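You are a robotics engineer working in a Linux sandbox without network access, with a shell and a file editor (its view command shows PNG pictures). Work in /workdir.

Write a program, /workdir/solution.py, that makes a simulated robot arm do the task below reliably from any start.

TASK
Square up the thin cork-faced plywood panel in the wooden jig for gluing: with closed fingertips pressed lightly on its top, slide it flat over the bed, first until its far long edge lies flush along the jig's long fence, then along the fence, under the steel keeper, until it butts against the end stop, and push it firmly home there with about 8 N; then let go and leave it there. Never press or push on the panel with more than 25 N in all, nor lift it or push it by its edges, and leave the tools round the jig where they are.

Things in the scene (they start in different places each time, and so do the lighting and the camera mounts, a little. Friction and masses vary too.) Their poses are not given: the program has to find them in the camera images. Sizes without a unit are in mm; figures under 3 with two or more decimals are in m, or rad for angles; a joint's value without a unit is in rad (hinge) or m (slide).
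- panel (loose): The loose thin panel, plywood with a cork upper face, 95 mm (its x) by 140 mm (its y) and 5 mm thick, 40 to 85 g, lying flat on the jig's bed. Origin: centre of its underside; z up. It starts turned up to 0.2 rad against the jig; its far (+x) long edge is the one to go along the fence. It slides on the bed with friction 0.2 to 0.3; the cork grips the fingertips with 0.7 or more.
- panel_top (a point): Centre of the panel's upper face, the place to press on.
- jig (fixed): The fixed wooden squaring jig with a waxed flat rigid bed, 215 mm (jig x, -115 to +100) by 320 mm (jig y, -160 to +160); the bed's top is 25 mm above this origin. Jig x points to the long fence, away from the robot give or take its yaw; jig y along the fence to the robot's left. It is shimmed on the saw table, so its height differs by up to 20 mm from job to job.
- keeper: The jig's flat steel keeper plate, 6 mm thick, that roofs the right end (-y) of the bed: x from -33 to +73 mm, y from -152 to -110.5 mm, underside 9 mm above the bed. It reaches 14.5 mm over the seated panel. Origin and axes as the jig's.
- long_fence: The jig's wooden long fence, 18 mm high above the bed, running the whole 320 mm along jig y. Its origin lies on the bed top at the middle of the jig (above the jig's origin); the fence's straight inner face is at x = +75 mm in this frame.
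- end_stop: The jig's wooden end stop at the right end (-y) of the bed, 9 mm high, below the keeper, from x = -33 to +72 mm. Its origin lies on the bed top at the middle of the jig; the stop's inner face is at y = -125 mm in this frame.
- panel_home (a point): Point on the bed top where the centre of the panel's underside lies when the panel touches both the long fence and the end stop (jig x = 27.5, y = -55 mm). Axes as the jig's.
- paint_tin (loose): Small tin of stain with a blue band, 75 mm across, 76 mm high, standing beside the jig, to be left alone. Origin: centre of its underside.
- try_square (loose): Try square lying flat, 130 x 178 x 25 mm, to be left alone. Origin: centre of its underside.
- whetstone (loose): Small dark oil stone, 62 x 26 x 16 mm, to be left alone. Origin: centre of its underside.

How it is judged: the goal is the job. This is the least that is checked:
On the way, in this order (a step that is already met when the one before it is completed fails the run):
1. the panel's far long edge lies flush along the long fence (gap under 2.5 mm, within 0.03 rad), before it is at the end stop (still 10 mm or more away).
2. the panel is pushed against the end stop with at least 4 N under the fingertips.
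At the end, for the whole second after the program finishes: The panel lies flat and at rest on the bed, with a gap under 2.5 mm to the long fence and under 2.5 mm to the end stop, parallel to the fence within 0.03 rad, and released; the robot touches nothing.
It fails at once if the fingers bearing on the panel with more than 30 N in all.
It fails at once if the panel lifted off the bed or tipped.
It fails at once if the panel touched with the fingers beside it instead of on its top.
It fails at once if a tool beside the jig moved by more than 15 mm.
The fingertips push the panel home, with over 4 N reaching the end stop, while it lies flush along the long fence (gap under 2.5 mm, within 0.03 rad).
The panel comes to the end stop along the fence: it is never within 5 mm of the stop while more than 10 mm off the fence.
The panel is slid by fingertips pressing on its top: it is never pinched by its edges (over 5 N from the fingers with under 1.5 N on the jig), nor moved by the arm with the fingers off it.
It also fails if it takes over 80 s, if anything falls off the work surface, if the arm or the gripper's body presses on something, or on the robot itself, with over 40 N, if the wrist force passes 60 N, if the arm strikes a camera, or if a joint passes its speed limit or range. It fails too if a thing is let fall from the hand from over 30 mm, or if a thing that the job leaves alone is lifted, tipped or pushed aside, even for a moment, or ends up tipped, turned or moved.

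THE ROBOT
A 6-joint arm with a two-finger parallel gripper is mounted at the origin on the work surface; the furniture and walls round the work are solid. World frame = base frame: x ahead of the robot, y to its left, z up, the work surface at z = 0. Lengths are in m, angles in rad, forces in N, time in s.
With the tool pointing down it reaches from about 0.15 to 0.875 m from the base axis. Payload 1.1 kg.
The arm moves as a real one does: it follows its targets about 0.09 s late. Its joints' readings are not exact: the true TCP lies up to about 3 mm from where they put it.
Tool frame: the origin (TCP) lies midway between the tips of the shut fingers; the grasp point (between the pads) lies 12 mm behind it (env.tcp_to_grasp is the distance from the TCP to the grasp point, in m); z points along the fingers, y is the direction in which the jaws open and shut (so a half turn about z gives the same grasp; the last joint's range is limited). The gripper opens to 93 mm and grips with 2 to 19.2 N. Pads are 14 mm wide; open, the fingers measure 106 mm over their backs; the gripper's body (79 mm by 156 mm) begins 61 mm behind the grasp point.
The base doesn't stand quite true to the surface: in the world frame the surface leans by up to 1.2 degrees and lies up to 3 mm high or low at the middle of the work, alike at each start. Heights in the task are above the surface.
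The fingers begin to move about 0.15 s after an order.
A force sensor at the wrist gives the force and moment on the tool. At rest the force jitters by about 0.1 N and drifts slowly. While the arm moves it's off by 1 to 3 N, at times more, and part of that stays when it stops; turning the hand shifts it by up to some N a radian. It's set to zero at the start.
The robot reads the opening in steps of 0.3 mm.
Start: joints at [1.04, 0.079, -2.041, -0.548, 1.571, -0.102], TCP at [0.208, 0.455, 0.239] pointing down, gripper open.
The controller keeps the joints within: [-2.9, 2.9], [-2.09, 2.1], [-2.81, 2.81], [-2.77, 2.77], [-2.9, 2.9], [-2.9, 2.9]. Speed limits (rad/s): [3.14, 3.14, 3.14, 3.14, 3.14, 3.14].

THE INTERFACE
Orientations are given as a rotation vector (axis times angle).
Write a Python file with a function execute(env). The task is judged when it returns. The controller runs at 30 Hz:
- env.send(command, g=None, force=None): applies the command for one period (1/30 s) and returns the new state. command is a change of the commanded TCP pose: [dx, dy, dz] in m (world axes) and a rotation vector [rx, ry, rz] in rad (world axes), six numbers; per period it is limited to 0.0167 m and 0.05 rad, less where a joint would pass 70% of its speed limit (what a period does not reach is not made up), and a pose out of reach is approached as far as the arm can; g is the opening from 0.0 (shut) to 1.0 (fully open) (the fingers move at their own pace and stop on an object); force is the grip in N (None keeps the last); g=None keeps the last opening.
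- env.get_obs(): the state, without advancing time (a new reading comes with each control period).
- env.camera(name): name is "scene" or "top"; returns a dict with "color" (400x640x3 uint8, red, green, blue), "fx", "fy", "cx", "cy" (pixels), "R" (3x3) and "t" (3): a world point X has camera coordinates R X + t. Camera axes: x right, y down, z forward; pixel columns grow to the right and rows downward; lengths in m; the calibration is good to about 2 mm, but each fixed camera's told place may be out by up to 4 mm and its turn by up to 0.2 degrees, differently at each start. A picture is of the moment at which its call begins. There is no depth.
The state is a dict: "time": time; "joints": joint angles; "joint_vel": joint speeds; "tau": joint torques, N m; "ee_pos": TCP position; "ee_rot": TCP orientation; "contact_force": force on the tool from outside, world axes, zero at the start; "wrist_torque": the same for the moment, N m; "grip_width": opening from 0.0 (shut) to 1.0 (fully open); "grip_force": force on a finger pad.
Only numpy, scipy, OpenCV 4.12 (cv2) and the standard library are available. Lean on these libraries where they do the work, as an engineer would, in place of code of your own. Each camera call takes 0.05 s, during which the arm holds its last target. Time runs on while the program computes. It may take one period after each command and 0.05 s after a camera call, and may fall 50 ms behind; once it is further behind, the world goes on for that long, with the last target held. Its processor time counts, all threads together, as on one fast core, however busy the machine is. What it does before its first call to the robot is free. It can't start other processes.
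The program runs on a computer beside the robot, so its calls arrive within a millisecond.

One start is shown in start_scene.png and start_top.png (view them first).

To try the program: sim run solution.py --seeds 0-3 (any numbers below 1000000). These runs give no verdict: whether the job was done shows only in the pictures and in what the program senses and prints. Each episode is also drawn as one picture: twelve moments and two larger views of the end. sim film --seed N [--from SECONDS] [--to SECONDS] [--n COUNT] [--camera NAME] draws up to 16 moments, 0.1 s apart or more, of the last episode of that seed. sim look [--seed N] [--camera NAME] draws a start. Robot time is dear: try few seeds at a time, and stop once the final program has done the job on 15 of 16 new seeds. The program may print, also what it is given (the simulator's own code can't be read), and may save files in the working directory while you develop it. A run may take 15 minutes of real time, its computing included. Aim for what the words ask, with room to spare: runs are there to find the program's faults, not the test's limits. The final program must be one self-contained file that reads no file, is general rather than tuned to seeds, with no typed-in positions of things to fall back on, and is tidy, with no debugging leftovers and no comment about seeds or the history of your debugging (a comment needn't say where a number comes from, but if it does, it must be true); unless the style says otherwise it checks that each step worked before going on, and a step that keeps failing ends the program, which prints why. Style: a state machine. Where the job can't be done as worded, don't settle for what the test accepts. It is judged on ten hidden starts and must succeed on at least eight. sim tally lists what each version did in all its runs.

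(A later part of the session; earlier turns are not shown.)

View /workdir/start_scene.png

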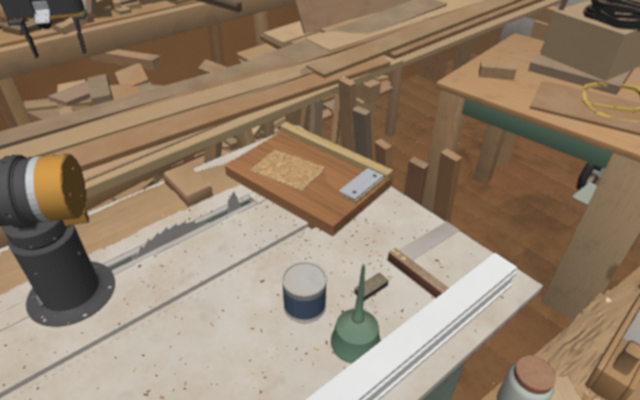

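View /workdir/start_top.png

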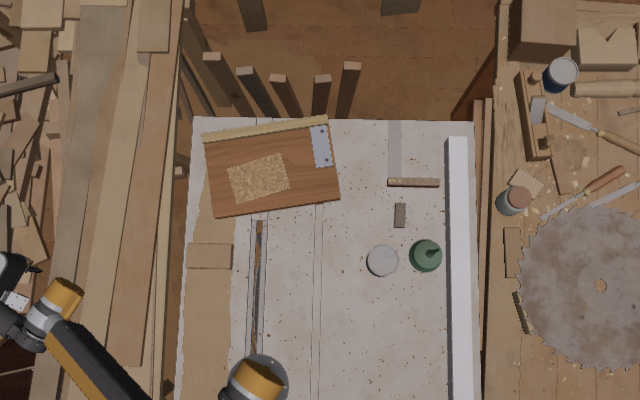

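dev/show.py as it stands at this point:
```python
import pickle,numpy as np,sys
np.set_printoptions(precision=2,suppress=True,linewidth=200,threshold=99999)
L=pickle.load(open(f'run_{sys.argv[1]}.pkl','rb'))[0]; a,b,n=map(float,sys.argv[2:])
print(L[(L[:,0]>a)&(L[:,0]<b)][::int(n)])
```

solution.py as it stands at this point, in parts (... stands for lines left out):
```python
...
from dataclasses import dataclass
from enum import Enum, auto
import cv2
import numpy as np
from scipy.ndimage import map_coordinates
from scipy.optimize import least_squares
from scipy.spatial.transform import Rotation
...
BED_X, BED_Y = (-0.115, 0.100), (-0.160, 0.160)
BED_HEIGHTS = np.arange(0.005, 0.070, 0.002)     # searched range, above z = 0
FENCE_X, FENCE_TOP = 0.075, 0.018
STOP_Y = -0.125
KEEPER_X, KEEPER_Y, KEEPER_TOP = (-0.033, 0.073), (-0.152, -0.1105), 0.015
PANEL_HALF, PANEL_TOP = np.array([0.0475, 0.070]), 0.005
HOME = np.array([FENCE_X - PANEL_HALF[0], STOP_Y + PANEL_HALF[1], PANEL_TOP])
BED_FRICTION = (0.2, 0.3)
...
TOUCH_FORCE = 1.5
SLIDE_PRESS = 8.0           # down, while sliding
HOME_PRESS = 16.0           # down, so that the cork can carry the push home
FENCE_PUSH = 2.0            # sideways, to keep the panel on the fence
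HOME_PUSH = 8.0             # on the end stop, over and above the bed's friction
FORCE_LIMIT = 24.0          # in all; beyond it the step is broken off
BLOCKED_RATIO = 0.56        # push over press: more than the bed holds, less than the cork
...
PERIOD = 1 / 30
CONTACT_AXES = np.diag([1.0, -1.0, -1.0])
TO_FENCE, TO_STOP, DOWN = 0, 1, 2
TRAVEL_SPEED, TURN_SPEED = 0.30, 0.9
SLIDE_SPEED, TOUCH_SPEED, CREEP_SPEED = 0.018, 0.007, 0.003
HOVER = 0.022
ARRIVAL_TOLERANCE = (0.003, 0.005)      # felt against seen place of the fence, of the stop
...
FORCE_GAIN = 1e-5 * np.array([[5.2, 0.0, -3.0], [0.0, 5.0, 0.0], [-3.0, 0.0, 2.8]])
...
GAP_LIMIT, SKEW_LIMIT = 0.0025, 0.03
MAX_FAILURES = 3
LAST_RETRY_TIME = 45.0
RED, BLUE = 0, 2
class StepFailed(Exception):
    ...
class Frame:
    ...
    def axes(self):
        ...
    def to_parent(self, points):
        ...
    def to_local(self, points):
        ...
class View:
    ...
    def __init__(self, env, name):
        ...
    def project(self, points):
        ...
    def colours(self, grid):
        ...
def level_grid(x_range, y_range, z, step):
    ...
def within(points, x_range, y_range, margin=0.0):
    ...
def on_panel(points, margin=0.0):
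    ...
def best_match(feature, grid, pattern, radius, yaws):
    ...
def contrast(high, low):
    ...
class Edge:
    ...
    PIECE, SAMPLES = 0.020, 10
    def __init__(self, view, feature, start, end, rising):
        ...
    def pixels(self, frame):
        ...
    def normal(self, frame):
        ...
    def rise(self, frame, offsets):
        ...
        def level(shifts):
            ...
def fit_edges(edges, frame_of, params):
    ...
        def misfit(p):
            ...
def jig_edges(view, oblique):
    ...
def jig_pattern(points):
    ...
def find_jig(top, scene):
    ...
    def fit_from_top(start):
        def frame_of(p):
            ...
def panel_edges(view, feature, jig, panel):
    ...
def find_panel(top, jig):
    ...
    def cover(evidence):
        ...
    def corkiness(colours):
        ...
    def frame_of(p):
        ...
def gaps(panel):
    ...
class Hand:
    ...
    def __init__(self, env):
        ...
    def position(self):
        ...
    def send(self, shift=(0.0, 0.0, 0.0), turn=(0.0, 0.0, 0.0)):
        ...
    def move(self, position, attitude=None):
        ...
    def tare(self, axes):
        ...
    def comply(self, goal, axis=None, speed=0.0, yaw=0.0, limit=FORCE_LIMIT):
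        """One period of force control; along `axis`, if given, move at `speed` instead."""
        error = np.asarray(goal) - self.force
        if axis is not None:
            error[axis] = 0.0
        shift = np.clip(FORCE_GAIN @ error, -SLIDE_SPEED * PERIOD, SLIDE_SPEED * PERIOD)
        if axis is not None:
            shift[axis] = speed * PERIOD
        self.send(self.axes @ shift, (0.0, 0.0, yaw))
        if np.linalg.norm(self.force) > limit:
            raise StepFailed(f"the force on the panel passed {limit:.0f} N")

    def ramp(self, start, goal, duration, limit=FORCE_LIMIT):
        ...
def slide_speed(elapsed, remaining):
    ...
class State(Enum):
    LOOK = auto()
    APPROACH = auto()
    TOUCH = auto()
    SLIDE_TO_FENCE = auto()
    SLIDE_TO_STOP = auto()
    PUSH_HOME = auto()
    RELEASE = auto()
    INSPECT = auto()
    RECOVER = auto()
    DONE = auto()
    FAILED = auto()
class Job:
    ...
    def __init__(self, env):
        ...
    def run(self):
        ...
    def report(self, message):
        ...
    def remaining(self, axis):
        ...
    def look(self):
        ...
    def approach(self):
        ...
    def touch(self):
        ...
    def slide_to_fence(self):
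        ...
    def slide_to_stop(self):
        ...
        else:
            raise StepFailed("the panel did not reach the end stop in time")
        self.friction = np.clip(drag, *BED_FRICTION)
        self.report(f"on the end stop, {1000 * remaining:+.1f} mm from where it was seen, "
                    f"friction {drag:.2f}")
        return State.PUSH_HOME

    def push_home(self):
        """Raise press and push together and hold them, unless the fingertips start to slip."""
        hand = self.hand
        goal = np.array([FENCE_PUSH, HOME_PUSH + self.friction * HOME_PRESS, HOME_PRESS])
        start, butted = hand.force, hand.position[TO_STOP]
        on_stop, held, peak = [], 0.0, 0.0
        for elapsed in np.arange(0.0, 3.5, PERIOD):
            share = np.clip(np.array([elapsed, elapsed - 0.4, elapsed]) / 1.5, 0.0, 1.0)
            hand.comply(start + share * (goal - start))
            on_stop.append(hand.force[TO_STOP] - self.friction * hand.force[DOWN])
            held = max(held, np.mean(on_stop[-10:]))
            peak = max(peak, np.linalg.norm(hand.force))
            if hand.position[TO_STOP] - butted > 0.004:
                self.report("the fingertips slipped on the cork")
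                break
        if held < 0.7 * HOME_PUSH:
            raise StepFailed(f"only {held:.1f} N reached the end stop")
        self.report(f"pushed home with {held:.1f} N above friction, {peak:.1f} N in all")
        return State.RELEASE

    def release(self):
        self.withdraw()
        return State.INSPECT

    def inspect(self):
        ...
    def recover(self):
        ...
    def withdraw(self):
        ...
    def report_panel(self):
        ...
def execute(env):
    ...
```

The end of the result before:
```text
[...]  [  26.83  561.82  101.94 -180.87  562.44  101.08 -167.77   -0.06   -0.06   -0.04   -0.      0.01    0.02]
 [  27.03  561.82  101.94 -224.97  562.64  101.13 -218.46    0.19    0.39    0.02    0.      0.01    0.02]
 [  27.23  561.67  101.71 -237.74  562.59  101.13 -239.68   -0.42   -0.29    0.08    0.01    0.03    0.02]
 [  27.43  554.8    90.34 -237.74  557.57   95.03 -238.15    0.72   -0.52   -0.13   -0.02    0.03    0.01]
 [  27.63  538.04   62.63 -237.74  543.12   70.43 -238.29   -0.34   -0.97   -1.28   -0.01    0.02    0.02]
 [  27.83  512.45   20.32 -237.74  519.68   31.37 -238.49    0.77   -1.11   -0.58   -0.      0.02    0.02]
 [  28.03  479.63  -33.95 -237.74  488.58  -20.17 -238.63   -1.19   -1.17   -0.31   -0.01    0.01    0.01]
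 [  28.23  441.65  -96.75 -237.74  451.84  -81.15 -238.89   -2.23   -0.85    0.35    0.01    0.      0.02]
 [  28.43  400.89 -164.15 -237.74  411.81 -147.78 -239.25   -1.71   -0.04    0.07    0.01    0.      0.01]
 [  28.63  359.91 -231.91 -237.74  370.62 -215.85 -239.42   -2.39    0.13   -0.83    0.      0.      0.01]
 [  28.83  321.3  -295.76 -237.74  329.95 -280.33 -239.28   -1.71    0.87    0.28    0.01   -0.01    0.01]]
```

```bash
cd /workdir/dev; cp ../solution.py fault.py; cat >> fault.py <<'E'

class Faulty(Job):
    def remaining(self, axis):
        r=super().remaining(axis)
        if axis==TO_STOP and r<0.008 and not self.failures: raise StepFailed("injected")
        return r
def execute(env): Faulty(env).run()
E
sim run fault.py --seeds 4
```

```text
seed 4: ran (49.24 s, 0.56 s of it while the program computed)
  peaks (forces smoothed over 0.04 s; joint_speed as a share of its limit): {'wrist_N': 21.58, 'joint_speed': 0.29}
  printed:
      0.5 s  panel seen 65.5 mm from the fence, 125.5 mm from the end stop, turned +0.149 rad
     12.1 s  on the fence, -0.1 mm from where it was seen
     19.0 s  step failed, SLIDE_TO_STOP: injected
     27.0 s  panel seen 0.7 mm from the fence, 6.6 mm from the end stop, turned -0.001 rad
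     34.0 s  on the fence, +0.4 mm from where it was seen
     36.7 s  on the end stop, +0.8 mm from where it was seen, friction 0.30
     40.2 s  pushed home with 7.9 N above friction, 20.8 N in all
     47.9 s  panel seen 0.7 mm from the fence, 1.0 mm from the end stop, turned +0.002 rad
     47.9 s  done
seed 4 drawn, picture: /workdir/dev/pics/film_14_4.png
1 run
```

```bash
cd /workdir; sim run solution.py --seeds 100-105
```

```text
seed 100: ran (34.95 s, 0.33 s of it while the program computed)
  peaks (forces smoothed over 0.04 s; joint_speed as a share of its limit): {'wrist_N': 21.53, 'joint_speed': 0.3}
  printed:
      0.5 s  panel seen 51.4 mm from the fence, 120.5 mm from the end stop, turned +0.074 rad
     13.6 s  on the fence, -0.1 mm from where it was seen
     22.2 s  on the end stop, +0.5 mm from where it was seen, friction 0.32
     25.7 s  pushed home with 7.7 N above friction, 21.5 N in all
     33.6 s  panel seen -0.2 mm from the fence, 0.8 mm from the end stop, turned -0.004 rad
     33.6 s  done
seed 101: ran (32.72 s, 0.33 s of it while the program computed)
  peaks (forces smoothed over 0.04 s; joint_speed as a share of its limit): {'wrist_N': 21.65, 'joint_speed': 0.3}
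  printed:
      0.5 s  panel seen 50.1 mm from the fence, 130.5 mm from the end stop, turned +0.192 rad
     11.3 s  on the fence, +0.7 mm from where it was seen
     20.2 s  on the end stop, +0.2 mm from where it was seen, friction 0.26
     23.7 s  pushed home with 8.0 N above friction, 20.2 N in all
     31.4 s  panel seen 0.5 mm from the fence, 0.7 mm from the end stop, turned +0.003 rad
     31.4 s  done
seed 102: ran (33.08 s, 0.3 s of it while the program computed)
  peaks (forces smoothed over 0.04 s; joint_speed as a share of its limit): {'wrist_N': 20.76, 'joint_speed': 0.29}
  printed:
      0.5 s  panel seen 67.8 mm from the fence, 132.6 mm from the end stop, turned +0.202 rad
     11.3 s  on the fence, +1.3 mm from where it was seen
     20.5 s  on the end stop, -0.2 mm from where it was seen, friction 0.30
     24.0 s  pushed home with 7.9 N above friction, 20.9 N in all
     31.8 s  panel seen 1.8 mm from the fence, 1.3 mm from the end stop, turned +0.005 rad
     31.8 s  done
seed 103: ran (31.23 s, 0.28 s of it while the program computed)
  peaks (forces smoothed over 0.04 s; joint_speed as a share of its limit): {'wrist_N': 21.6, 'joint_speed': 0.31}
  printed:
      0.5 s  panel seen 71.6 mm from the fence, 101.5 mm from the end stop, turned +0.087 rad
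     11.0 s  on the fence, +0.9 mm from where it was seen
     18.6 s  on the end stop, +0.6 mm from where it was seen, friction 0.30
     22.1 s  pushed home with 7.7 N above friction, 21.4 N in all
     29.9 s  panel seen 1.6 mm from the fence, 1.5 mm from the end stop, turned +0.009 rad
     29.9 s  done
seed 104: ran (33.2 s, 0.32 s of it while the program computed)
  peaks (forces smoothed over 0.04 s; joint_speed as a share of its limit): {'wrist_N': 20.87, 'joint_speed': 0.31}
  printed:
      0.5 s  panel seen 45.1 mm from the fence, 117.3 mm from the end stop, turned +0.054 rad
     11.9 s  on the fence, +0.2 mm from where it was seen
     20.5 s  on the end stop, +0.6 mm from where it was seen, friction 0.31
     24.0 s  pushed home with 8.0 N above friction, 20.9 N in all
     31.9 s  panel seen 0.3 mm from the fence, 0.7 mm from the end stop, turned -0.000 rad
     31.9 s  done
seed 105: ran (34.84 s, 0.33 s of it while the program computed)
  peaks (forces smoothed over 0.04 s; joint_speed as a share of its limit): {'wrist_N': 20.41, 'joint_speed': 0.3}
  printed:
      0.5 s  panel seen 63.9 mm from the fence, 123.0 mm from the end stop, turned +0.048 rad
     13.2 s  on the fence, -0.1 mm from where it was seen
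     22.1 s  on the end stop, +0.6 mm from where it was seen, friction 0.27
     25.6 s  pushed home with 8.0 N above friction, 20.4 N in all
     33.5 s  panel seen 0.4 mm from the fence, 1.3 mm from the end stop, turned +0.004 rad
     33.5 s  done
seed 100 drawn, picture: /workdir/pics/film_20_100.png
seed 101 drawn, picture: /workdir/pics/film_20_101.png
seed 102 drawn, picture: /workdir/pics/film_20_102.png
seed 103 drawn, picture: /workdir/pics/film_20_103.png
seed 104 drawn, picture: /workdir/pics/film_20_104.png
seed 105 drawn, picture: /workdir/pics/film_20_105.png
6 run
```

View /workdir/pics/film_20_102.png

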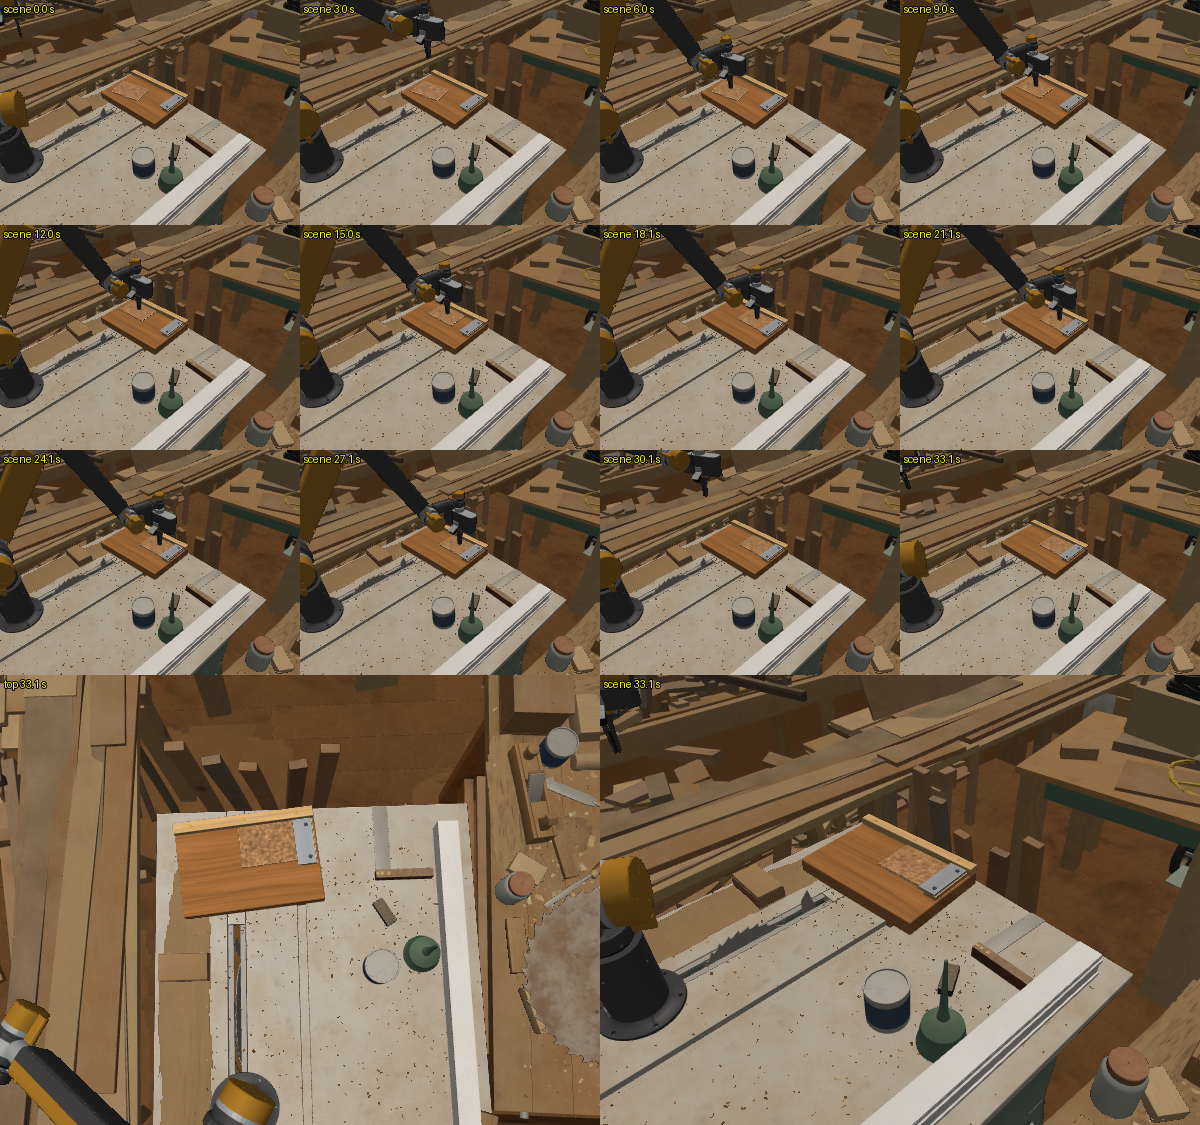

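```bash
cd /workdir; sim run solution.py --seeds 106-110 | grep -v drawn
```

```text
seed 106: ran (34.46 s, 0.31 s of it while the program computed)
  peaks (forces smoothed over 0.04 s; joint_speed as a share of its limit): {'wrist_N': 23.58, 'joint_speed': 0.33}
  printed:
      0.5 s  panel seen 67.6 mm from the fence, 102.1 mm from the end stop, turned -0.072 rad
     14.1 s  on the fence, -0.6 mm from where it was seen
     21.7 s  on the end stop, +0.5 mm from where it was seen, friction 0.29
     25.2 s  pushed home with 7.5 N above friction, 23.7 N in all
     33.2 s  panel seen 0.4 mm from the fence, 1.3 mm from the end stop, turned -0.004 rad
     33.2 s  done
seed 107: ran (33.91 s, 0.33 s of it while the program computed)
  peaks (forces smoothed over 0.04 s; joint_speed as a share of its limit): {'wrist_N': 20.53, 'joint_speed': 0.3}
  printed:
      0.5 s  panel seen 74.6 mm from the fence, 109.2 mm from the end stop, turned -0.132 rad
     13.5 s  on the fence, -0.5 mm from where it was seen
     21.3 s  on the end stop, +0.6 mm from where it was seen, friction 0.23
     24.8 s  pushed home with 8.0 N above friction, 20.2 N in all
     32.6 s  panel seen 0.4 mm from the fence, 0.9 mm from the end stop, turned +0.001 rad
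     32.6 s  done
seed 108: ran (33.89 s, 0.34 s of it while the program computed)
  peaks (forces smoothed over 0.04 s; joint_speed as a share of its limit): {'wrist_N': 20.84, 'joint_speed': 0.31}
  printed:
      0.6 s  panel seen 66.6 mm from the fence, 105.6 mm from the end stop, turned -0.022 rad
     13.2 s  on the fence, +0.0 mm from where it was seen
     21.1 s  on the end stop, +0.8 mm from where it was seen, friction 0.31
     24.6 s  pushed home with 7.9 N above friction, 20.7 N in all
     32.6 s  panel seen 0.4 mm from the fence, 0.9 mm from the end stop, turned +0.004 rad
     32.6 s  done
seed 109: ran (33.23 s, 0.32 s of it while the program computed)
  peaks (forces smoothed over 0.04 s; joint_speed as a share of its limit): {'wrist_N': 20.68, 'joint_speed': 0.29}
  printed:
      0.5 s  panel seen 61.7 mm from the fence, 92.7 mm from the end stop, turned +0.013 rad
     13.5 s  on the fence, +0.2 mm from where it was seen
     20.6 s  on the end stop, +0.9 mm from where it was seen, friction 0.28
     24.1 s  pushed home with 7.9 N above friction, 20.7 N in all
     31.9 s  panel seen 0.3 mm from the fence, 1.2 mm from the end stop, turned -0.001 rad
     31.9 s  done
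seed 110: ran (32.32 s, 0.3 s of it while the program computed)
  peaks (forces smoothed over 0.04 s; joint_speed as a share of its limit): {'wrist_N': 21.8, 'joint_speed': 0.3}
  printed:
      0.5 s  panel seen 49.5 mm from the fence, 97.3 mm from the end stop, turned -0.165 rad
     12.5 s  on the fence, -0.2 mm from where it was seen
     19.8 s  on the end stop, -0.3 mm from where it was seen, friction 0.29
     23.2 s  pushed home with 8.1 N above friction, 20.5 N in all
     31.0 s  panel seen 1.1 mm from the fence, 1.4 mm from the end stop, turned -0.003 rad
     31.0 s  done
5 run
```

```bash
cd /workdir/dev; cat ../solution.py wrap.txt > logged.py; sim run logged.py --seeds 106; k=$(ls -t run_*.pkl|head -1|tr -dc 0-9); python3 show.py $k 13.4 16.5 5; python3 show.py $k 21.2 29 4
```

```text
seed 106: ran (34.46 s, 0.31 s of it while the program computed)
  peaks (forces smoothed over 0.04 s; joint_speed as a share of its limit): {'wrist_N': 23.58, 'joint_speed': 0.33}
  printed:
      0.5 s  panel seen 67.6 mm from the fence, 102.1 mm from the end stop, turned -0.072 rad
     14.1 s  on the fence, -0.6 mm from where it was seen
     21.7 s  on the end stop, +0.5 mm from where it was seen, friction 0.29
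     25.2 s  pushed home with 7.5 N above friction, 23.7 N in all
     33.2 s  panel seen 0.4 mm from the fence, 1.3 mm from the end stop, turned -0.004 rad
     33.2 s  done
    26233 Frame(origin=array([ 0.51056442, -0.09217274,  0.037     ]), yaw=np.float64(0.26045623634039683)) touch z err -0.003927752306617296
seed 106 drawn, picture: /workdir/dev/pics/film_26_106.png
1 run
[[ 13.43 496.75 176.9  -35.26 497.44 177.61 -37.42   2.     0.5    8.04  -0.02  -0.34  -0.05]
 [ 13.59 497.25 176.9  -35.27 497.83 177.6  -37.4    2.87   0.5    8.88   0.01  -0.49  -0.04]
 [ 13.76 497.75 176.9  -35.36 498.2  177.57 -37.4    2.98   0.45   8.72   0.02  -0.53  -0.04]
 [ 13.93 498.25 176.9  -35.48 498.34 177.56 -37.36   4.87   0.95  10.25   0.08  -0.85  -0.03]
 [ 14.09 498.75 176.9  -35.77 498.39 177.56 -37.34   6.29   1.14  11.11   0.11  -1.1   -0.03]
 [ 14.26 498.89 176.89 -35.91 498.41 177.57 -37.32   7.01   1.04  11.45   0.12  -1.23  -0.03]
 [ 14.43 498.46 176.75 -35.75 498.42 177.56 -37.32   7.12   1.01  11.43   0.12  -1.24  -0.02]
 [ 14.59 497.73 176.66 -35.5  498.41 177.55 -37.35   6.18   0.51  10.5    0.05  -1.07  -0.04]
 [ 14.76 497.02 177.4  -35.22 498.36 177.54 -37.37   4.53   0.26   9.3   -0.04  -0.8   -0.03]
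 [ 14.93 496.59 179.18 -35.05 498.33 177.65 -37.36   4.12   3.77  10.19   0.58  -0.7   -0.03]
 [ 15.09 496.47 181.98 -35.09 498.25 179.47 -37.4    1.29   2.83   8.49   0.45  -0.2   -0.03]
 [ 15.26 496.71 184.98 -35.27 498.27 182.42 -37.4    1.61   2.83   8.78   0.48  -0.27  -0.04]
 [ 15.43 496.92 187.98 -35.43 498.29 185.36 -37.41   2.2    3.22   8.49   0.5   -0.35  -0.02]
 [ 15.59 496.96 190.98 -35.49 498.3  188.34 -37.42   1.99   3.37   8.55   0.48  -0.35  -0.05]
 [ 15.76 497.   193.98 -35.53 498.32 191.34 -37.43   2.34   3.44   8.42   0.49  -0.35  -0.03]
 [ 15.93 496.98 196.98 -35.53 498.32 194.37 -37.44   2.18   3.12   8.34   0.46  -0.33  -0.03]
 [ 16.09 496.99 199.98 -35.55 498.33 197.38 -37.44   1.77   2.9    7.95   0.45  -0.31  -0.03]
 [ 16.26 497.06 202.98 -35.59 498.35 200.37 -37.46   2.06   3.06   8.16   0.46  -0.34  -0.04]
 [ 16.43 497.04 205.98 -35.59 498.36 203.37 -37.46   1.9    2.72   8.19   0.47  -0.34  -0.03]]
[[ 21.23 497.14 275.54 -35.63 498.62 273.93 -37.63   1.69   3.04   7.94   0.46  -0.3   -0.03]
 [ 21.36 497.16 275.94 -35.64 498.62 274.32 -37.62   2.04   3.26   7.95   0.46  -0.31  -0.03]
 [ 21.49 497.18 276.34 -35.65 498.63 274.61 -37.62   2.07   4.05   8.71   0.64  -0.36  -0.04]
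 [ 21.62 497.23 276.74 -35.7  498.65 274.64 -37.59   2.86   4.86   9.46   0.79  -0.48  -0.04]
 [ 21.76 497.25 277.14 -35.77 498.66 274.67 -37.57   3.25   5.91  10.01   0.97  -0.56  -0.04]
 [ 21.89 497.21 277.09 -35.75 498.66 274.68 -37.56   3.29   5.83  10.08   0.97  -0.55  -0.03]
 [ 22.02 497.07 276.99 -35.65 498.66 274.68 -37.57   3.22   5.83  10.     0.97  -0.55  -0.04]
 [ 22.16 496.85 276.88 -35.48 498.67 274.68 -37.57   3.37   5.96  10.1    0.96  -0.56  -0.04]
 [ 22.29 496.52 276.82 -35.23 498.68 274.69 -37.58   3.8    6.03   9.97   1.01  -0.61  -0.04]
 [ 22.43 496.07 276.84 -34.88 498.67 274.71 -37.54   3.24   6.51  11.15   1.11  -0.57  -0.03]
 [ 22.56 495.69 276.92 -34.59 498.65 274.72 -37.52   3.09   6.9   11.57   1.17  -0.48  -0.04]
 [ 22.69 495.34 277.05 -34.31 498.65 274.74 -37.51   2.81   7.51  12.3    1.26  -0.45  -0.04]
 [ 22.82 495.04 277.21 -34.07 498.65 274.75 -37.5    2.57   7.94  13.21   1.36  -0.43  -0.05]
 [ 22.96 494.79 277.4  -33.87 498.64 274.77 -37.47   2.66   8.68  13.73   1.47  -0.43  -0.05]
 [ 23.09 494.53 277.59 -33.67 498.64 274.79 -37.46   2.68   9.06  14.51   1.59  -0.41  -0.05]
 [ 23.23 494.28 277.8  -33.48 498.64 274.8  -37.43   2.71   9.84  15.27   1.7   -0.41  -0.06]
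 [ 23.36 494.05 278.   -33.31 498.64 274.83 -37.42   2.57  10.55  16.11   1.82  -0.4   -0.05]
 [ 23.49 493.9  278.2  -33.22 498.63 274.83 -37.4    2.64  11.04  16.47   1.91  -0.39  -0.06]
 [ 23.62 493.83 278.44 -33.2  498.64 274.86 -37.39   2.68  11.52  16.82   1.99  -0.41  -0.07]
 [ 23.76 493.79 278.69 -33.21 498.64 274.87 -37.39   2.63  11.9   17.18   2.08  -0.4   -0.06]
 [ 23.89 493.8  278.86 -33.27 498.63 274.89 -37.38   2.32  11.95  17.3    2.11  -0.37  -0.06]
 [ 24.02 493.85 278.99 -33.35 498.63 274.89 -37.38   2.46  12.27  17.25   2.14  -0.37  -0.06]
 [ 24.16 493.9  279.08 -33.43 498.63 274.89 -37.39   2.59  12.2   17.26   2.15  -0.36  -0.07]
 [ 24.29 493.94 279.17 -33.51 498.62 274.9  -37.38   2.53  12.36  17.3    2.17  -0.35  -0.06]
 [ 24.43 494.   279.24 -33.6  498.63 274.89 -37.38   2.23  12.18  17.48   2.15  -0.3   -0.06]
 [ 24.56 494.14 279.33 -33.75 498.62 274.89 -37.37   2.29  12.07  17.66   2.15  -0.29  -0.06]
 [ 24.69 494.34 279.43 -33.94 498.63 274.9  -37.37   2.78  12.62  18.24   2.22  -0.4   -0.06]
 [ 24.82 494.48 279.45 -34.11 498.64 274.9  -37.36   3.13  12.76  18.61   2.25  -0.46  -0.06]
 [ 24.96 494.58 279.42 -34.28 498.65 274.9  -37.35   3.26  12.89  18.82   2.28  -0.49  -0.05]
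 [ 25.09 494.68 279.36 -34.46 498.65 274.91 -37.35   3.21  13.06  19.14   2.3   -0.5   -0.06]
 [ 25.23 494.78 279.27 -34.65 498.65 274.91 -37.34   3.4   13.11  19.53   2.32  -0.52  -0.07]
 [ 25.36 494.84 279.2  -34.73 498.65 274.91 -37.34   3.32  13.1   19.45   2.31  -0.53  -0.07]
 [ 25.49 494.97 278.96 -34.87 498.65 274.91 -37.33   3.29  13.    19.75   2.31  -0.51  -0.06]
 [ 25.62 495.25 278.51 -35.15 498.63 274.9  -37.36   2.27  12.57  18.11   2.19  -0.35  -0.05]
 [ 25.76 495.68 277.97 -35.52 498.61 274.84 -37.4    2.15  10.56  16.1    1.83  -0.3   -0.07]
 [ 25.89 496.06 277.56 -35.82 498.62 274.82 -37.45   1.89   9.27  14.7    1.6   -0.28  -0.05]
 [ 26.02 496.42 277.21 -36.1  498.61 274.79 -37.48   1.84   8.32  13.46   1.41  -0.27  -0.05]
 [ 26.16 496.76 276.85 -36.37 498.61 274.75 -37.5    1.92   7.25  12.24   1.23  -0.26  -0.04]
 [ 26.29 497.1  276.51 -36.64 498.61 274.72 -37.54   1.73   6.21  11.1    1.04  -0.25  -0.05]
 [ 26.43 497.43 276.15 -36.9  498.62 274.69 -37.57   1.59   5.24  10.07   0.85  -0.23  -0.03]
 [ 26.56 497.77 275.76 -37.17 498.61 274.65 -37.61   1.43   4.14   8.61   0.64  -0.2   -0.03]
 [ 26.69 498.11 275.4  -37.44 498.6  274.61 -37.64   1.51   2.99   7.48   0.44  -0.19  -0.03]
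 [ 26.82 498.42 275.09 -37.69 498.6  274.57 -37.67   1.4    2.21   6.58   0.28  -0.18  -0.03]
 [ 26.96 498.67 274.93 -37.88 498.6  274.55 -37.7    1.63   1.56   6.02   0.18  -0.2   -0.02]
 [ 27.09 498.85 274.86 -38.04 498.61 274.54 -37.71   1.68   1.37   5.61   0.15  -0.23  -0.03]
 [ 27.23 499.03 274.83 -38.19 498.61 274.53 -37.72   1.72   1.27   5.3    0.12  -0.25  -0.03]
 [ 27.36 499.21 274.81 -38.36 498.61 274.51 -37.72   1.68   0.95   4.94   0.08  -0.26  -0.03]
 [ 27.49 499.36 274.83 -38.5  498.6  274.45 -37.83   1.5    0.01   2.41  -0.09  -0.22  -0.02]
 [ 27.62 499.33 274.99 -38.48 498.88 274.24 -37.98   0.23   0.38   0.4   -0.03   0.01  -0.03]
 [ 27.76 499.34 275.12 -38.42 499.3  274.23 -38.36   0.23   0.49   0.25  -0.02   0.02  -0.03]
 [ 27.89 499.39 275.21 -38.39 499.63 274.45 -38.77   0.38   0.18   0.44  -0.02   0.02  -0.02]
 [ 28.02 499.48 275.3  -38.41 499.88 274.62 -39.03   0.29   0.38   0.21  -0.03   0.03  -0.02]
 [ 28.16 499.61 275.35 -38.46 500.03 274.72 -39.15   0.35   0.56   0.36  -0.03   0.02  -0.02]
 [ 28.29 499.76 275.36 -38.63 500.17 274.81 -39.28   0.19   0.35   0.17  -0.02   0.03  -0.04]
 [ 28.43 499.93 275.38 -39.03 500.31 274.9  -39.65   0.23   0.21   0.28  -0.02   0.02  -0.03]
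 [ 28.56 500.1  275.43 -39.43 500.46 275.   -40.1    0.26   0.11   0.23  -0.03   0.02  -0.03]
 [ 28.69 500.26 275.5  -39.83 500.6  275.1  -40.49   0.13   0.1    0.42  -0.02   0.02  -0.04]
 [ 28.82 500.45 275.55 -40.23 500.83 275.08 -40.89   0.07   0.12   0.36  -0.03   0.02  -0.03]
 [ 28.96 500.63 275.62 -40.63 501.05 275.07 -41.28   0.11   0.11   0.19  -0.03   0.01  -0.04]]
```

```bash
cd /workdir/dev; python3 - <<'E'
s=open('../solution.py').read()
a='''SLIDE_SPEED * PERIOD)
        if axis is not None:
'''
assert s.count(a)==1
s=s.replace(a,'''SLIDE_SPEED * PERIOD)
        shift[(error < 0) & (shift > 0)] = 0.0      # never advance where the force is too high
        if axis is not None:
''')
open('../solution.py','w').write(s)
E
cat ../solution.py wrap.txt > logged.py; sim run logged.py --seeds 106; python3 show.py 26233 22.5 28.3 5
```

```text
seed 106: ran (34.44 s, 0.33 s of it while the program computed)
  peaks (forces smoothed over 0.04 s; joint_speed as a share of its limit): {'wrist_N': 22.38, 'joint_speed': 0.33}
  printed:
      0.5 s  panel seen 67.6 mm from the fence, 102.1 mm from the end stop, turned -0.072 rad
     14.1 s  on the fence, -0.6 mm from where it was seen
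     21.7 s  on the end stop, +0.5 mm from where it was seen, friction 0.29
     25.2 s  pushed home with 7.6 N above friction, 22.4 N in all
     33.1 s  panel seen 0.6 mm from the fence, 1.3 mm from the end stop, turned -0.005 rad
     33.1 s  done
    26233 Frame(origin=array([ 0.51056442, -0.09217274,  0.037     ]), yaw=np.float64(0.26045623634039683)) touch z err -0.003927752306617296
seed 106 drawn, picture: /workdir/dev/pics/film_27_106.png
1 run
[[ 22.52 496.04 276.47 -34.89 498.64 274.73 -37.54   2.79   6.81  11.43   1.16  -0.46  -0.04]
 [ 22.69 495.63 276.65 -34.55 498.64 274.74 -37.51   2.64   7.55  12.32   1.27  -0.42  -0.04]
 [ 22.86 495.27 276.86 -34.25 498.63 274.76 -37.49   2.6    8.2   13.45   1.4   -0.4   -0.05]
 [ 23.02 494.96 277.1  -34.01 498.63 274.79 -37.46   2.57   8.97  14.31   1.56  -0.41  -0.05]
 [ 23.19 494.65 277.37 -33.77 498.64 274.81 -37.44   2.53   9.82  15.38   1.7   -0.4   -0.05]
 [ 23.36 494.38 277.62 -33.57 498.63 274.83 -37.41   2.56  10.68  16.22   1.85  -0.4   -0.05]
 [ 23.52 494.23 277.89 -33.53 498.63 274.86 -37.41   2.39  11.06  16.44   1.94  -0.39  -0.07]
 [ 23.69 494.17 278.22 -33.53 498.62 274.87 -37.4    2.44  11.71  16.48   2.03  -0.35  -0.06]
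 [ 23.86 494.15 278.49 -33.55 498.61 274.9  -37.4    2.08  11.91  16.59   2.09  -0.32  -0.06]
 [ 24.02 494.15 278.68 -33.62 498.61 274.9  -37.39   2.05  12.29  16.63   2.15  -0.31  -0.06]
 [ 24.19 494.15 278.79 -33.69 498.61 274.91 -37.4    2.08  12.29  16.54   2.18  -0.3   -0.06]
 [ 24.36 494.15 278.87 -33.76 498.61 274.91 -37.4    2.23  12.54  16.52   2.2   -0.3   -0.06]
 [ 24.52 494.15 278.92 -33.84 498.6  274.92 -37.39   1.8   12.47  16.84   2.19  -0.27  -0.06]
 [ 24.69 494.31 278.98 -33.98 498.6  274.91 -37.39   1.63  12.29  17.02   2.16  -0.2   -0.06]
 [ 24.86 494.59 279.07 -34.19 498.6  274.91 -37.38   2.03  12.59  17.59   2.2   -0.26  -0.06]
 [ 25.02 494.74 279.1  -34.41 498.62 274.91 -37.37   2.29  13.02  18.02   2.27  -0.34  -0.05]
 [ 25.19 494.74 279.04 -34.64 498.61 274.92 -37.36   2.14  12.74  18.36   2.26  -0.32  -0.06]
 [ 25.36 494.76 278.95 -34.75 498.61 274.92 -37.36   2.06  12.73  18.26   2.24  -0.31  -0.06]
 [ 25.52 494.94 278.58 -35.   498.61 274.91 -37.36   1.92  12.51  18.57   2.21  -0.26  -0.06]
 [ 25.69 495.51 277.91 -35.51 498.58 274.89 -37.39   1.32  11.74  16.85   2.04  -0.16  -0.05]
 [ 25.86 496.15 277.22 -36.04 498.58 274.82 -37.46   1.06   9.28  14.11   1.6   -0.11  -0.04]
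 [ 26.02 496.69 276.75 -36.45 498.58 274.79 -37.5    1.05   7.91  12.55   1.33  -0.14  -0.04]
 [ 26.19 497.18 276.31 -36.81 498.58 274.75 -37.54   1.21   6.58  11.32   1.1   -0.15  -0.04]
 [ 26.36 497.64 275.88 -37.16 498.59 274.71 -37.57   1.2    5.58   9.73   0.88  -0.16  -0.04]
 [ 26.52 498.08 275.4  -37.5  498.59 274.66 -37.62   1.17   3.98   8.4    0.64  -0.13  -0.04]
 [ 26.69 498.54 274.94 -37.84 498.59 274.61 -37.66   1.26   2.74   6.93   0.39  -0.14  -0.03]
 [ 26.86 498.92 274.63 -38.13 498.58 274.56 -37.68   1.18   1.85   6.04   0.23  -0.18  -0.04]
 [ 27.02 499.18 274.49 -38.33 498.6  274.55 -37.71   1.42   1.45   5.6    0.16  -0.2   -0.04]
 [ 27.19 499.4  274.44 -38.51 498.6  274.53 -37.71   1.55   1.24   5.11   0.12  -0.24  -0.03]
 [ 27.36 499.63 274.41 -38.71 498.6  274.47 -37.78   1.38   0.18   3.2   -0.06  -0.21  -0.03]
 [ 27.52 499.66 274.6  -38.72 498.98 273.96 -37.99   0.33   0.51   0.16  -0.02   0.03  -0.03]
 [ 27.69 499.64 274.76 -38.62 499.55 273.94 -38.57   0.17   0.4    0.36  -0.03   0.02  -0.04]
 [ 27.86 499.71 274.88 -38.58 499.94 274.19 -39.04   0.03   0.23   0.16  -0.02   0.02  -0.03]
 [ 28.02 499.85 275.   -38.62 500.21 274.38 -39.28   0.31   0.39   0.24  -0.03   0.03  -0.02]
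 [ 28.19 500.02 275.05 -38.71 500.48 274.56 -39.49   0.2    0.43   0.26  -0.02   0.01  -0.03]]
```

```bash
cd /workdir/dev; python3 - <<'E'
s=open('../solution.py').read()
a=s.index("    def push_home(self):"); b=s.index("        if held < 0.7")
s=s[:a]+'''    def push_home(self):
        """Raise press and push together until the push is reached, then hold the arm still."""
        hand = self.hand
        goal = np.array([FENCE_PUSH, HOME_PUSH + self.friction * HOME_PRESS, HOME_PRESS])
        start, butted = hand.force, hand.position[TO_STOP]
        for elapsed in np.arange(0.0, 3.0, PERIOD):
            share = np.clip(np.array([elapsed, elapsed - 0.2, elapsed]) / 1.5, 0.0, 1.0)
            hand.comply(start + share * (goal - start))
            if hand.force[TO_STOP] > 0.97 * goal[TO_STOP]:
                break
            if hand.position[TO_STOP] - butted > 0.004:
                self.report("the fingertips slipped on the cork")
                break
        forces = []
        for _ in range(round(0.8 / PERIOD)):
            hand.comply(hand.force)
            forces.append(hand.force)
        force = np.mean(forces, axis=0)
        held = force[TO_STOP] - self.friction * force[DOWN]
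'''+s[b:]
s=s.replace('''N above friction, {peak:.1f} N in all")''','''N above friction, "
                    f"{np.linalg.norm(force):.1f} N in all")''')
open('../solution.py','w').write(s)
E
cd ..; sim run solution.py --seeds 106 | grep -v drawn
```

```text
seed 106: ran (33.79 s, 0.31 s of it while the program computed)
  peaks (forces smoothed over 0.04 s; joint_speed as a share of its limit): {'wrist_N': 20.52, 'joint_speed': 0.33}
  printed:
      0.5 s  panel seen 67.6 mm from the fence, 102.1 mm from the end stop, turned -0.072 rad
     14.1 s  on the fence, -0.6 mm from where it was seen
     21.7 s  on the end stop, +0.5 mm from where it was seen, friction 0.29
     24.6 s  pushed home with 7.5 N above friction, 20.8 N in all
     32.5 s  panel seen 0.3 mm from the fence, 1.3 mm from the end stop, turned -0.001 rad
     32.5 s  done
1 run
```

```bash
cd /workdir; sim run solution.py --seeds 200-207 | grep -v drawn | sed 's/(forces smoothed.*limit)//'
```

```text
seed 200: ran (34.11 s, 0.33 s of it while the program computed)
  peaks : {'wrist_N': 20.24, 'joint_speed': 0.3}
  printed:
      0.5 s  panel seen 61.6 mm from the fence, 115.8 mm from the end stop, turned -0.177 rad
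     13.7 s  on the fence, -0.7 mm from where it was seen
     21.9 s  on the end stop, +0.2 mm from where it was seen, friction 0.30
     24.8 s  pushed home with 7.7 N above friction, 20.4 N in all
     32.8 s  panel seen 0.3 mm from the fence, 1.5 mm from the end stop, turned +0.001 rad
     32.8 s  done
seed 201: ran (32.03 s, 0.32 s of it while the program computed)
  peaks : {'wrist_N': 20.12, 'joint_speed': 0.3}
  printed:
      0.5 s  panel seen 60.6 mm from the fence, 100.0 mm from the end stop, turned +0.154 rad
     13.0 s  on the fence, -0.2 mm from where it was seen
     20.0 s  on the end stop, +0.8 mm from where it was seen, friction 0.23
     22.9 s  pushed home with 7.7 N above friction, 19.9 N in all
     30.7 s  panel seen 0.9 mm from the fence, 1.1 mm from the end stop, turned -0.006 rad
     30.7 s  done
seed 202: ran (30.39 s, 0.34 s of it while the program computed)
  peaks : {'wrist_N': 19.62, 'joint_speed': 0.3}
  printed:
      0.5 s  panel seen 61.8 mm from the fence, 113.7 mm from the end stop, turned -0.109 rad
     10.6 s  on the fence, +1.9 mm from where it was seen
     18.4 s  on the end stop, +1.7 mm from where it was seen, friction 0.34
     21.3 s  pushed home with 8.1 N above friction, 19.5 N in all
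     29.1 s  panel seen 1.4 mm from the fence, 1.0 mm from the end stop, turned +0.005 rad
     29.1 s  done
seed 203: ran (31.51 s, 0.33 s of it while the program computed)
  peaks : {'wrist_N': 20.04, 'joint_speed': 0.31}
  printed:
      0.5 s  panel seen 45.0 mm from the fence, 115.2 mm from the end stop, turned +0.094 rad
     11.1 s  on the fence, +0.4 mm from where it was seen
     19.3 s  on the end stop, +0.8 mm from where it was seen, friction 0.33
     22.3 s  pushed home with 7.8 N above friction, 20.4 N in all
     30.2 s  panel seen 0.5 mm from the fence, 0.5 mm from the end stop, turned +0.002 rad
     30.2 s  done
seed 204: ran (32.09 s, 0.31 s of it while the program computed)
  peaks : {'wrist_N': 19.46, 'joint_speed': 0.3}
  printed:
      0.5 s  panel seen 74.8 mm from the fence, 97.8 mm from the end stop, turned +0.186 rad
     12.4 s  on the fence, +1.5 mm from where it was seen
     19.8 s  on the end stop, -0.6 mm from where it was seen, friction 0.28
     22.9 s  pushed home with 8.2 N above friction, 19.4 N in all
     30.8 s  panel seen 0.7 mm from the fence, 0.9 mm from the end stop, turned -0.003 rad
     30.8 s  done
seed 205: ran (33.08 s, 0.3 s of it while the program computed)
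  peaks : {'wrist_N': 20.77, 'joint_speed': 0.3}
  printed:
      0.5 s  panel seen 66.2 mm from the fence, 106.3 mm from the end stop, turned -0.047 rad
     13.3 s  on the fence, -0.0 mm from where it was seen
     21.2 s  on the end stop, +0.6 mm from where it was seen, friction 0.30
     24.1 s  pushed home with 7.8 N above friction, 20.1 N in all
     31.8 s  panel seen 0.8 mm from the fence, 1.0 mm from the end stop, turned +0.003 rad
     31.8 s  done
seed 206: ran (33.42 s, 0.31 s of it while the program computed)
  peaks : {'wrist_N': 20.13, 'joint_speed': 0.3}
  printed:
      0.5 s  panel seen 67.1 mm from the fence, 121.8 mm from the end stop, turned +0.048 rad
     12.8 s  on the fence, -0.1 mm from where it was seen
     21.6 s  on the end stop, +0.6 mm from where it was seen, friction 0.27
     24.4 s  pushed home with 7.8 N above friction, 20.2 N in all
     32.1 s  panel seen 0.6 mm from the fence, 1.1 mm from the end stop, turned -0.008 rad
     32.1 s  done
seed 207: ran (32.8 s, 0.32 s of it while the program computed)
  peaks : {'wrist_N': 19.94, 'joint_speed': 0.29}
  printed:
      0.5 s  panel seen 55.6 mm from the fence, 122.2 mm from the end stop, turned +0.065 rad
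     12.4 s  on the fence, +0.4 mm from where it was seen
     21.0 s  on the end stop, +0.9 mm from where it was seen, friction 0.24
     23.8 s  pushed home with 7.7 N above friction, 20.0 N in all
     31.5 s  panel seen 0.4 mm from the fence, 0.9 mm from the end stop, turned -0.001 rad
     31.5 s  done
8 run
```

```bash
cd /workdir; sim run solution.py --seeds 208-215 | sed 's/(forces smoothed.*limit)//'; sim tally; grep -n -i "seed\|DBG\|pickle\|open(" solution.py; wc -l solution.py
python3 -c "
import cv2,glob,numpy as np
I=[cv2.resize(cv2.imread(glob.glob(f'pics/film_*_{s}.png')[0])[780:950,150:370],None,fx=2,fy=2) for s in range(200,216)]
cv2.imwrite('dev/m.png',np.vstack([np.hstack(I[i:i+4]) for i in range(0,16,4)]))"
```

View /workdir/dev/m.png

```text
seed 208: ran (34.18 s, 0.33 s of it while the program computed)
  peaks : {'wrist_N': 19.97, 'joint_speed': 0.3}
  printed:
      0.5 s  panel seen 46.5 mm from the fence, 123.6 mm from the end stop, turned -0.094 rad
     13.2 s  on the fence, -0.5 mm from where it was seen
     22.1 s  on the end stop, -0.2 mm from where it was seen, friction 0.23
     24.9 s  pushed home with 7.6 N above friction, 20.1 N in all
     32.9 s  panel seen 0.3 mm from the fence, 1.0 mm from the end stop, turned -0.002 rad
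     32.9 s  done
seed 209: ran (33.36 s, 0.31 s of it while the program computed)
  peaks : {'wrist_N': 19.15, 'joint_speed': 0.3}
  printed:
      0.5 s  panel seen 53.4 mm from the fence, 124.0 mm from the end stop, turned -0.158 rad
     12.7 s  on the fence, -0.7 mm from where it was seen
     21.3 s  on the end stop, +0.3 mm from where it was seen, friction 0.26
     24.2 s  pushed home with 8.0 N above friction, 19.0 N in all
     32.1 s  panel seen 0.6 mm from the fence, 0.6 mm from the end stop, turned -0.006 rad
     32.1 s  done
seed 210: ran (33.81 s, 0.33 s of it while the program computed)
  peaks : {'wrist_N': 19.49, 'joint_speed': 0.31}
  printed:
      0.5 s  panel seen 55.7 mm from the fence, 107.6 mm from the end stop, turned +0.119 rad
     13.4 s  on the fence, +1.2 mm from where it was seen
     21.6 s  on the end stop, -0.4 mm from where it was seen, friction 0.32
     24.6 s  pushed home with 8.2 N above friction, 19.4 N in all
     32.5 s  panel seen 0.0 mm from the fence, 0.1 mm from the end stop, turned -0.004 rad
     32.5 s  done
seed 211: ran (31.97 s, 0.32 s of it while the program computed)
  peaks : {'wrist_N': 20.08, 'joint_speed': 0.31}
  printed:
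      0.5 s  panel seen 45.2 mm from the fence, 130.8 mm from the end stop, turned -0.156 rad
     11.1 s  on the fence, +0.5 mm from where it was seen
     19.9 s  on the end stop, +0.8 mm from where it was seen, friction 0.34
     22.8 s  pushed home with 7.8 N above friction, 20.2 N in all
     30.7 s  panel seen 1.2 mm from the fence, 1.0 mm from the end stop, turned +0.005 rad
     30.7 s  done
seed 212: ran (32.81 s, 0.33 s of it while the program computed)
  peaks : {'wrist_N': 19.65, 'joint_speed': 0.31}
  printed:
      0.5 s  panel seen 71.5 mm from the fence, 130.7 mm from the end stop, turned -0.106 rad
     12.0 s  on the fence, +1.2 mm from where it was seen
     20.7 s  on the end stop, +1.5 mm from where it was seen, friction 0.28
     23.7 s  pushed home with 8.1 N above friction, 19.4 N in all
     31.5 s  panel seen 0.9 mm from the fence, 0.9 mm from the end stop, turned -0.003 rad
     31.5 s  done
seed 213: ran (31.92 s, 0.3 s of it while the program computed)
  peaks : {'wrist_N': 20.36, 'joint_speed': 0.3}
  printed:
      0.5 s  panel seen 45.8 mm from the fence, 124.1 mm from the end stop, turned -0.094 rad
     10.9 s  on the fence, +1.0 mm from where it was seen
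     19.8 s  on the end stop, +0.5 mm from where it was seen, friction 0.29
     22.7 s  pushed home with 7.8 N above friction, 20.2 N in all
     30.6 s  panel seen 0.7 mm from the fence, 0.6 mm from the end stop, turned +0.002 rad
     30.6 s  done
seed 214: ran (32.33 s, 0.32 s of it while the program computed)
  peaks : {'wrist_N': 20.45, 'joint_speed': 0.31}
  printed:
      0.5 s  panel seen 40.2 mm from the fence, 124.7 mm from the end stop, turned -0.012 rad
     11.4 s  on the fence, +0.7 mm from where it was seen
     20.3 s  on the end stop, +0.9 mm from where it was seen, friction 0.31
     23.1 s  pushed home with 7.7 N above friction, 20.5 N in all
     31.0 s  panel seen 0.3 mm from the fence, 1.9 mm from the end stop, turned +0.001 rad
     31.0 s  done
seed 215: ran (33.55 s, 0.3 s of it while the program computed)
  peaks : {'wrist_N': 20.86, 'joint_speed': 0.3}
  printed:
      0.5 s  panel seen 75.9 mm from the fence, 111.6 mm from the end stop, turned +0.149 rad
     14.0 s  on the fence, +0.3 mm from where it was seen
     21.7 s  on the end stop, +1.0 mm from where it was seen, friction 0.31
     24.6 s  pushed home with 7.8 N above friction, 20.3 N in all
     32.2 s  panel seen 0.7 mm from the fence, 1.9 mm from the end stop, turned -0.010 rad
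     32.2 s  done
seed 208 drawn, picture: /workdir/pics/film_44_208.png
seed 209 drawn, picture: /workdir/pics/film_44_209.png
seed 210 drawn, picture: /workdir/pics/film_44_210.png
seed 211 drawn, picture: /workdir/pics/film_44_211.png
seed 212 drawn, picture: /workdir/pics/film_44_212.png
seed 213 drawn, picture: /workdir/pics/film_44_213.png
seed 214 drawn, picture: /workdir/pics/film_44_214.png
seed 215 drawn, picture: /workdir/pics/film_44_215.png
8 run
version 1, dev/grab.py: 8 runs, on seeds 0-7; peak wrist force 0 N, highest fall 0 mm, largest shift of a thing to be left alone 0 mm
version 2, probe.py: 1 runs, on seeds 5; peak wrist force 34 N, highest fall 0 mm, largest shift of a thing to be left alone 0 mm
version 3, logged.py: 2 runs, on seeds 5-6; peak wrist force 22 N, highest fall 0 mm, largest shift of a thing to be left alone 0 mm
version 4, logged.py: 3 runs, on seeds 1-2,106; peak wrist force 24 N, highest fall 0 mm, largest shift of a thing to be left alone 0 mm
version 5, fault.py: 1 runs, on seeds 4; peak wrist force 22 N, highest fall 0 mm, largest shift of a thing to be left alone 0 mm
version 6, solution.py: 11 runs, on seeds 100-110; peak wrist force 24 N, highest fall 0 mm, largest shift of a thing to be left alone 0 mm
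version 7, logged.py: 1 runs, on seeds 106; peak wrist force 22 N, highest fall 0 mm, largest shift of a thing to be left alone 0 mm
version 8, solution.py as it stands: 17 runs, on seeds 106,200-215; peak wrist force 21 N, highest fall 0 mm, largest shift of a thing to be left alone 0 mm
563 solution.py
```

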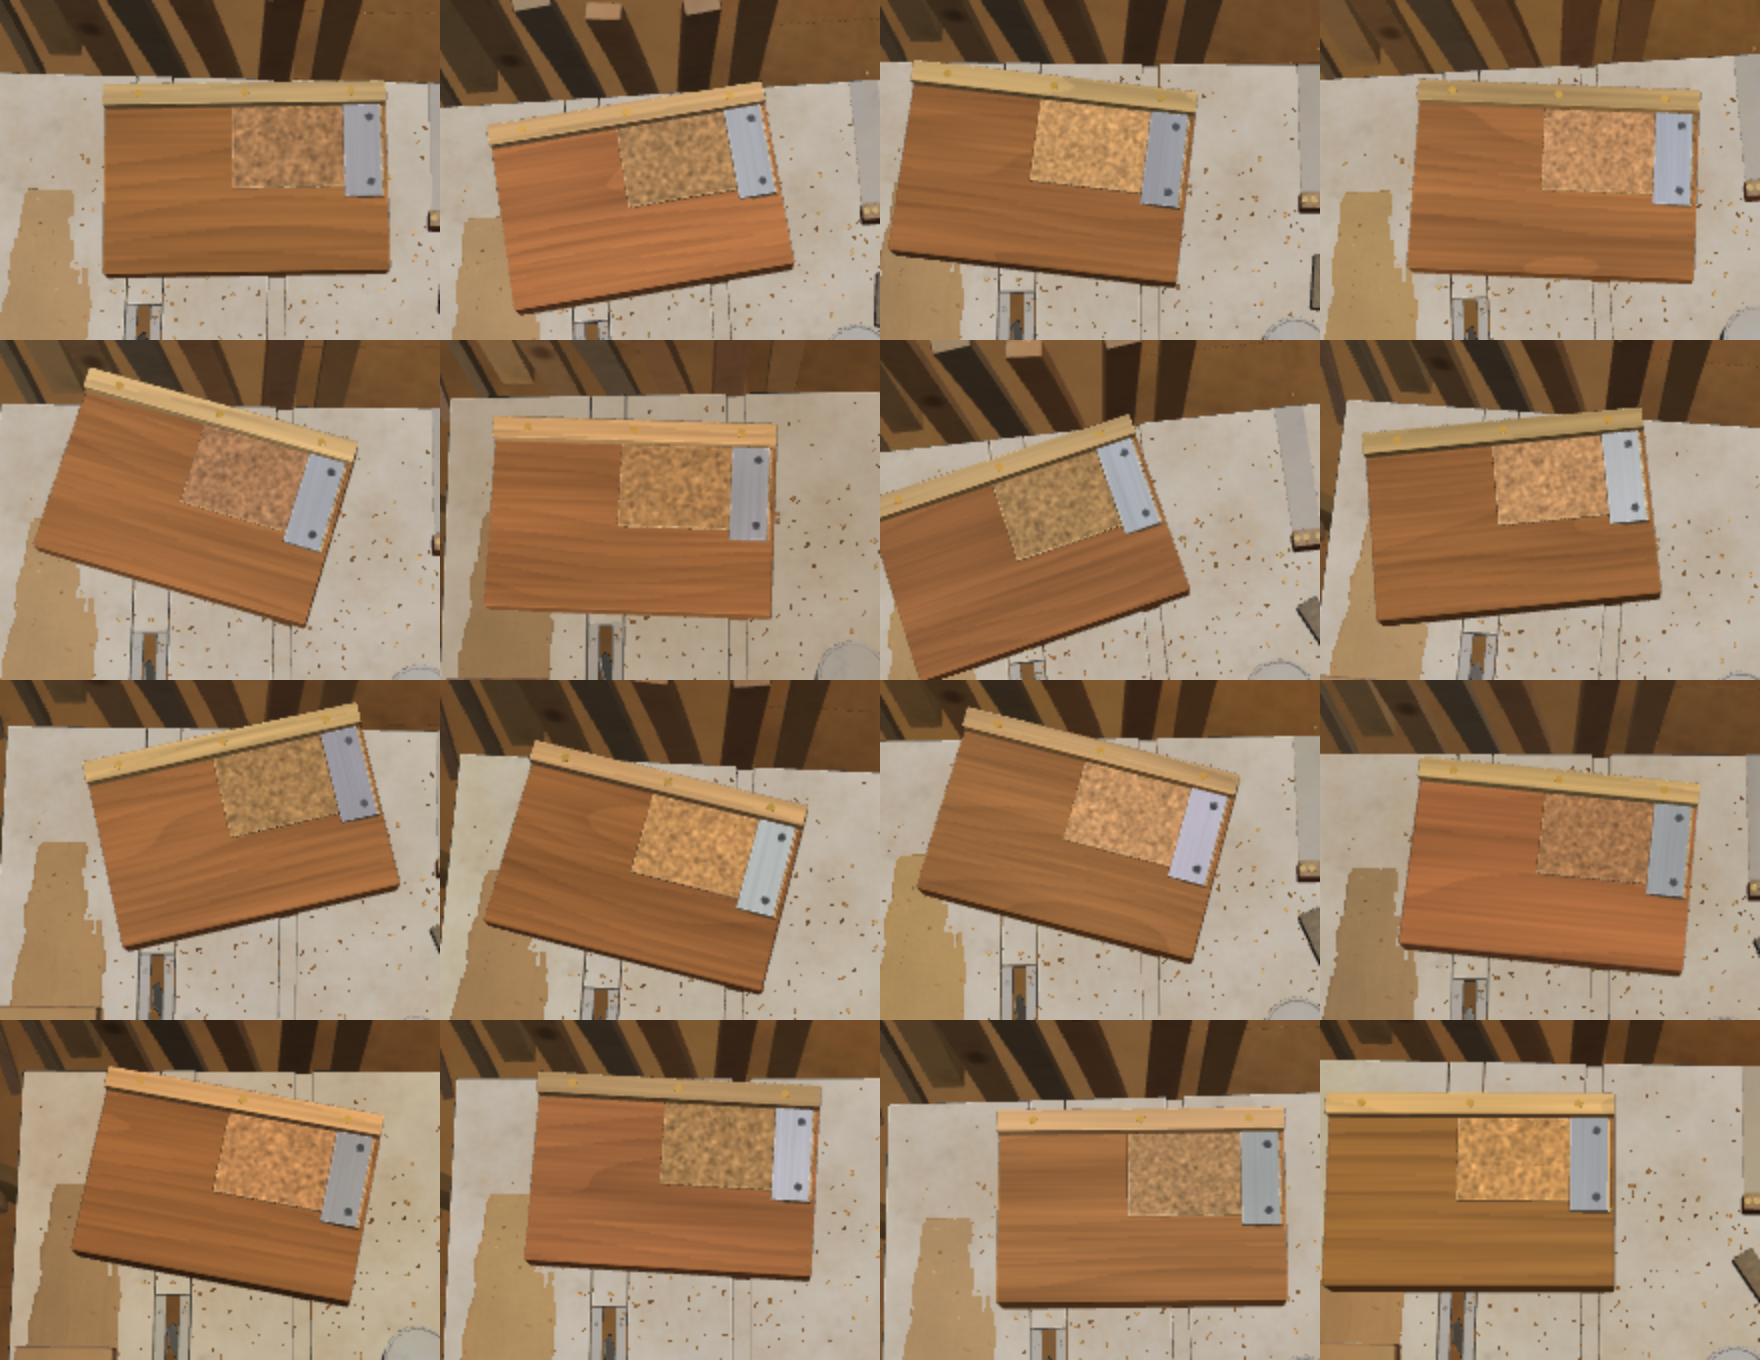

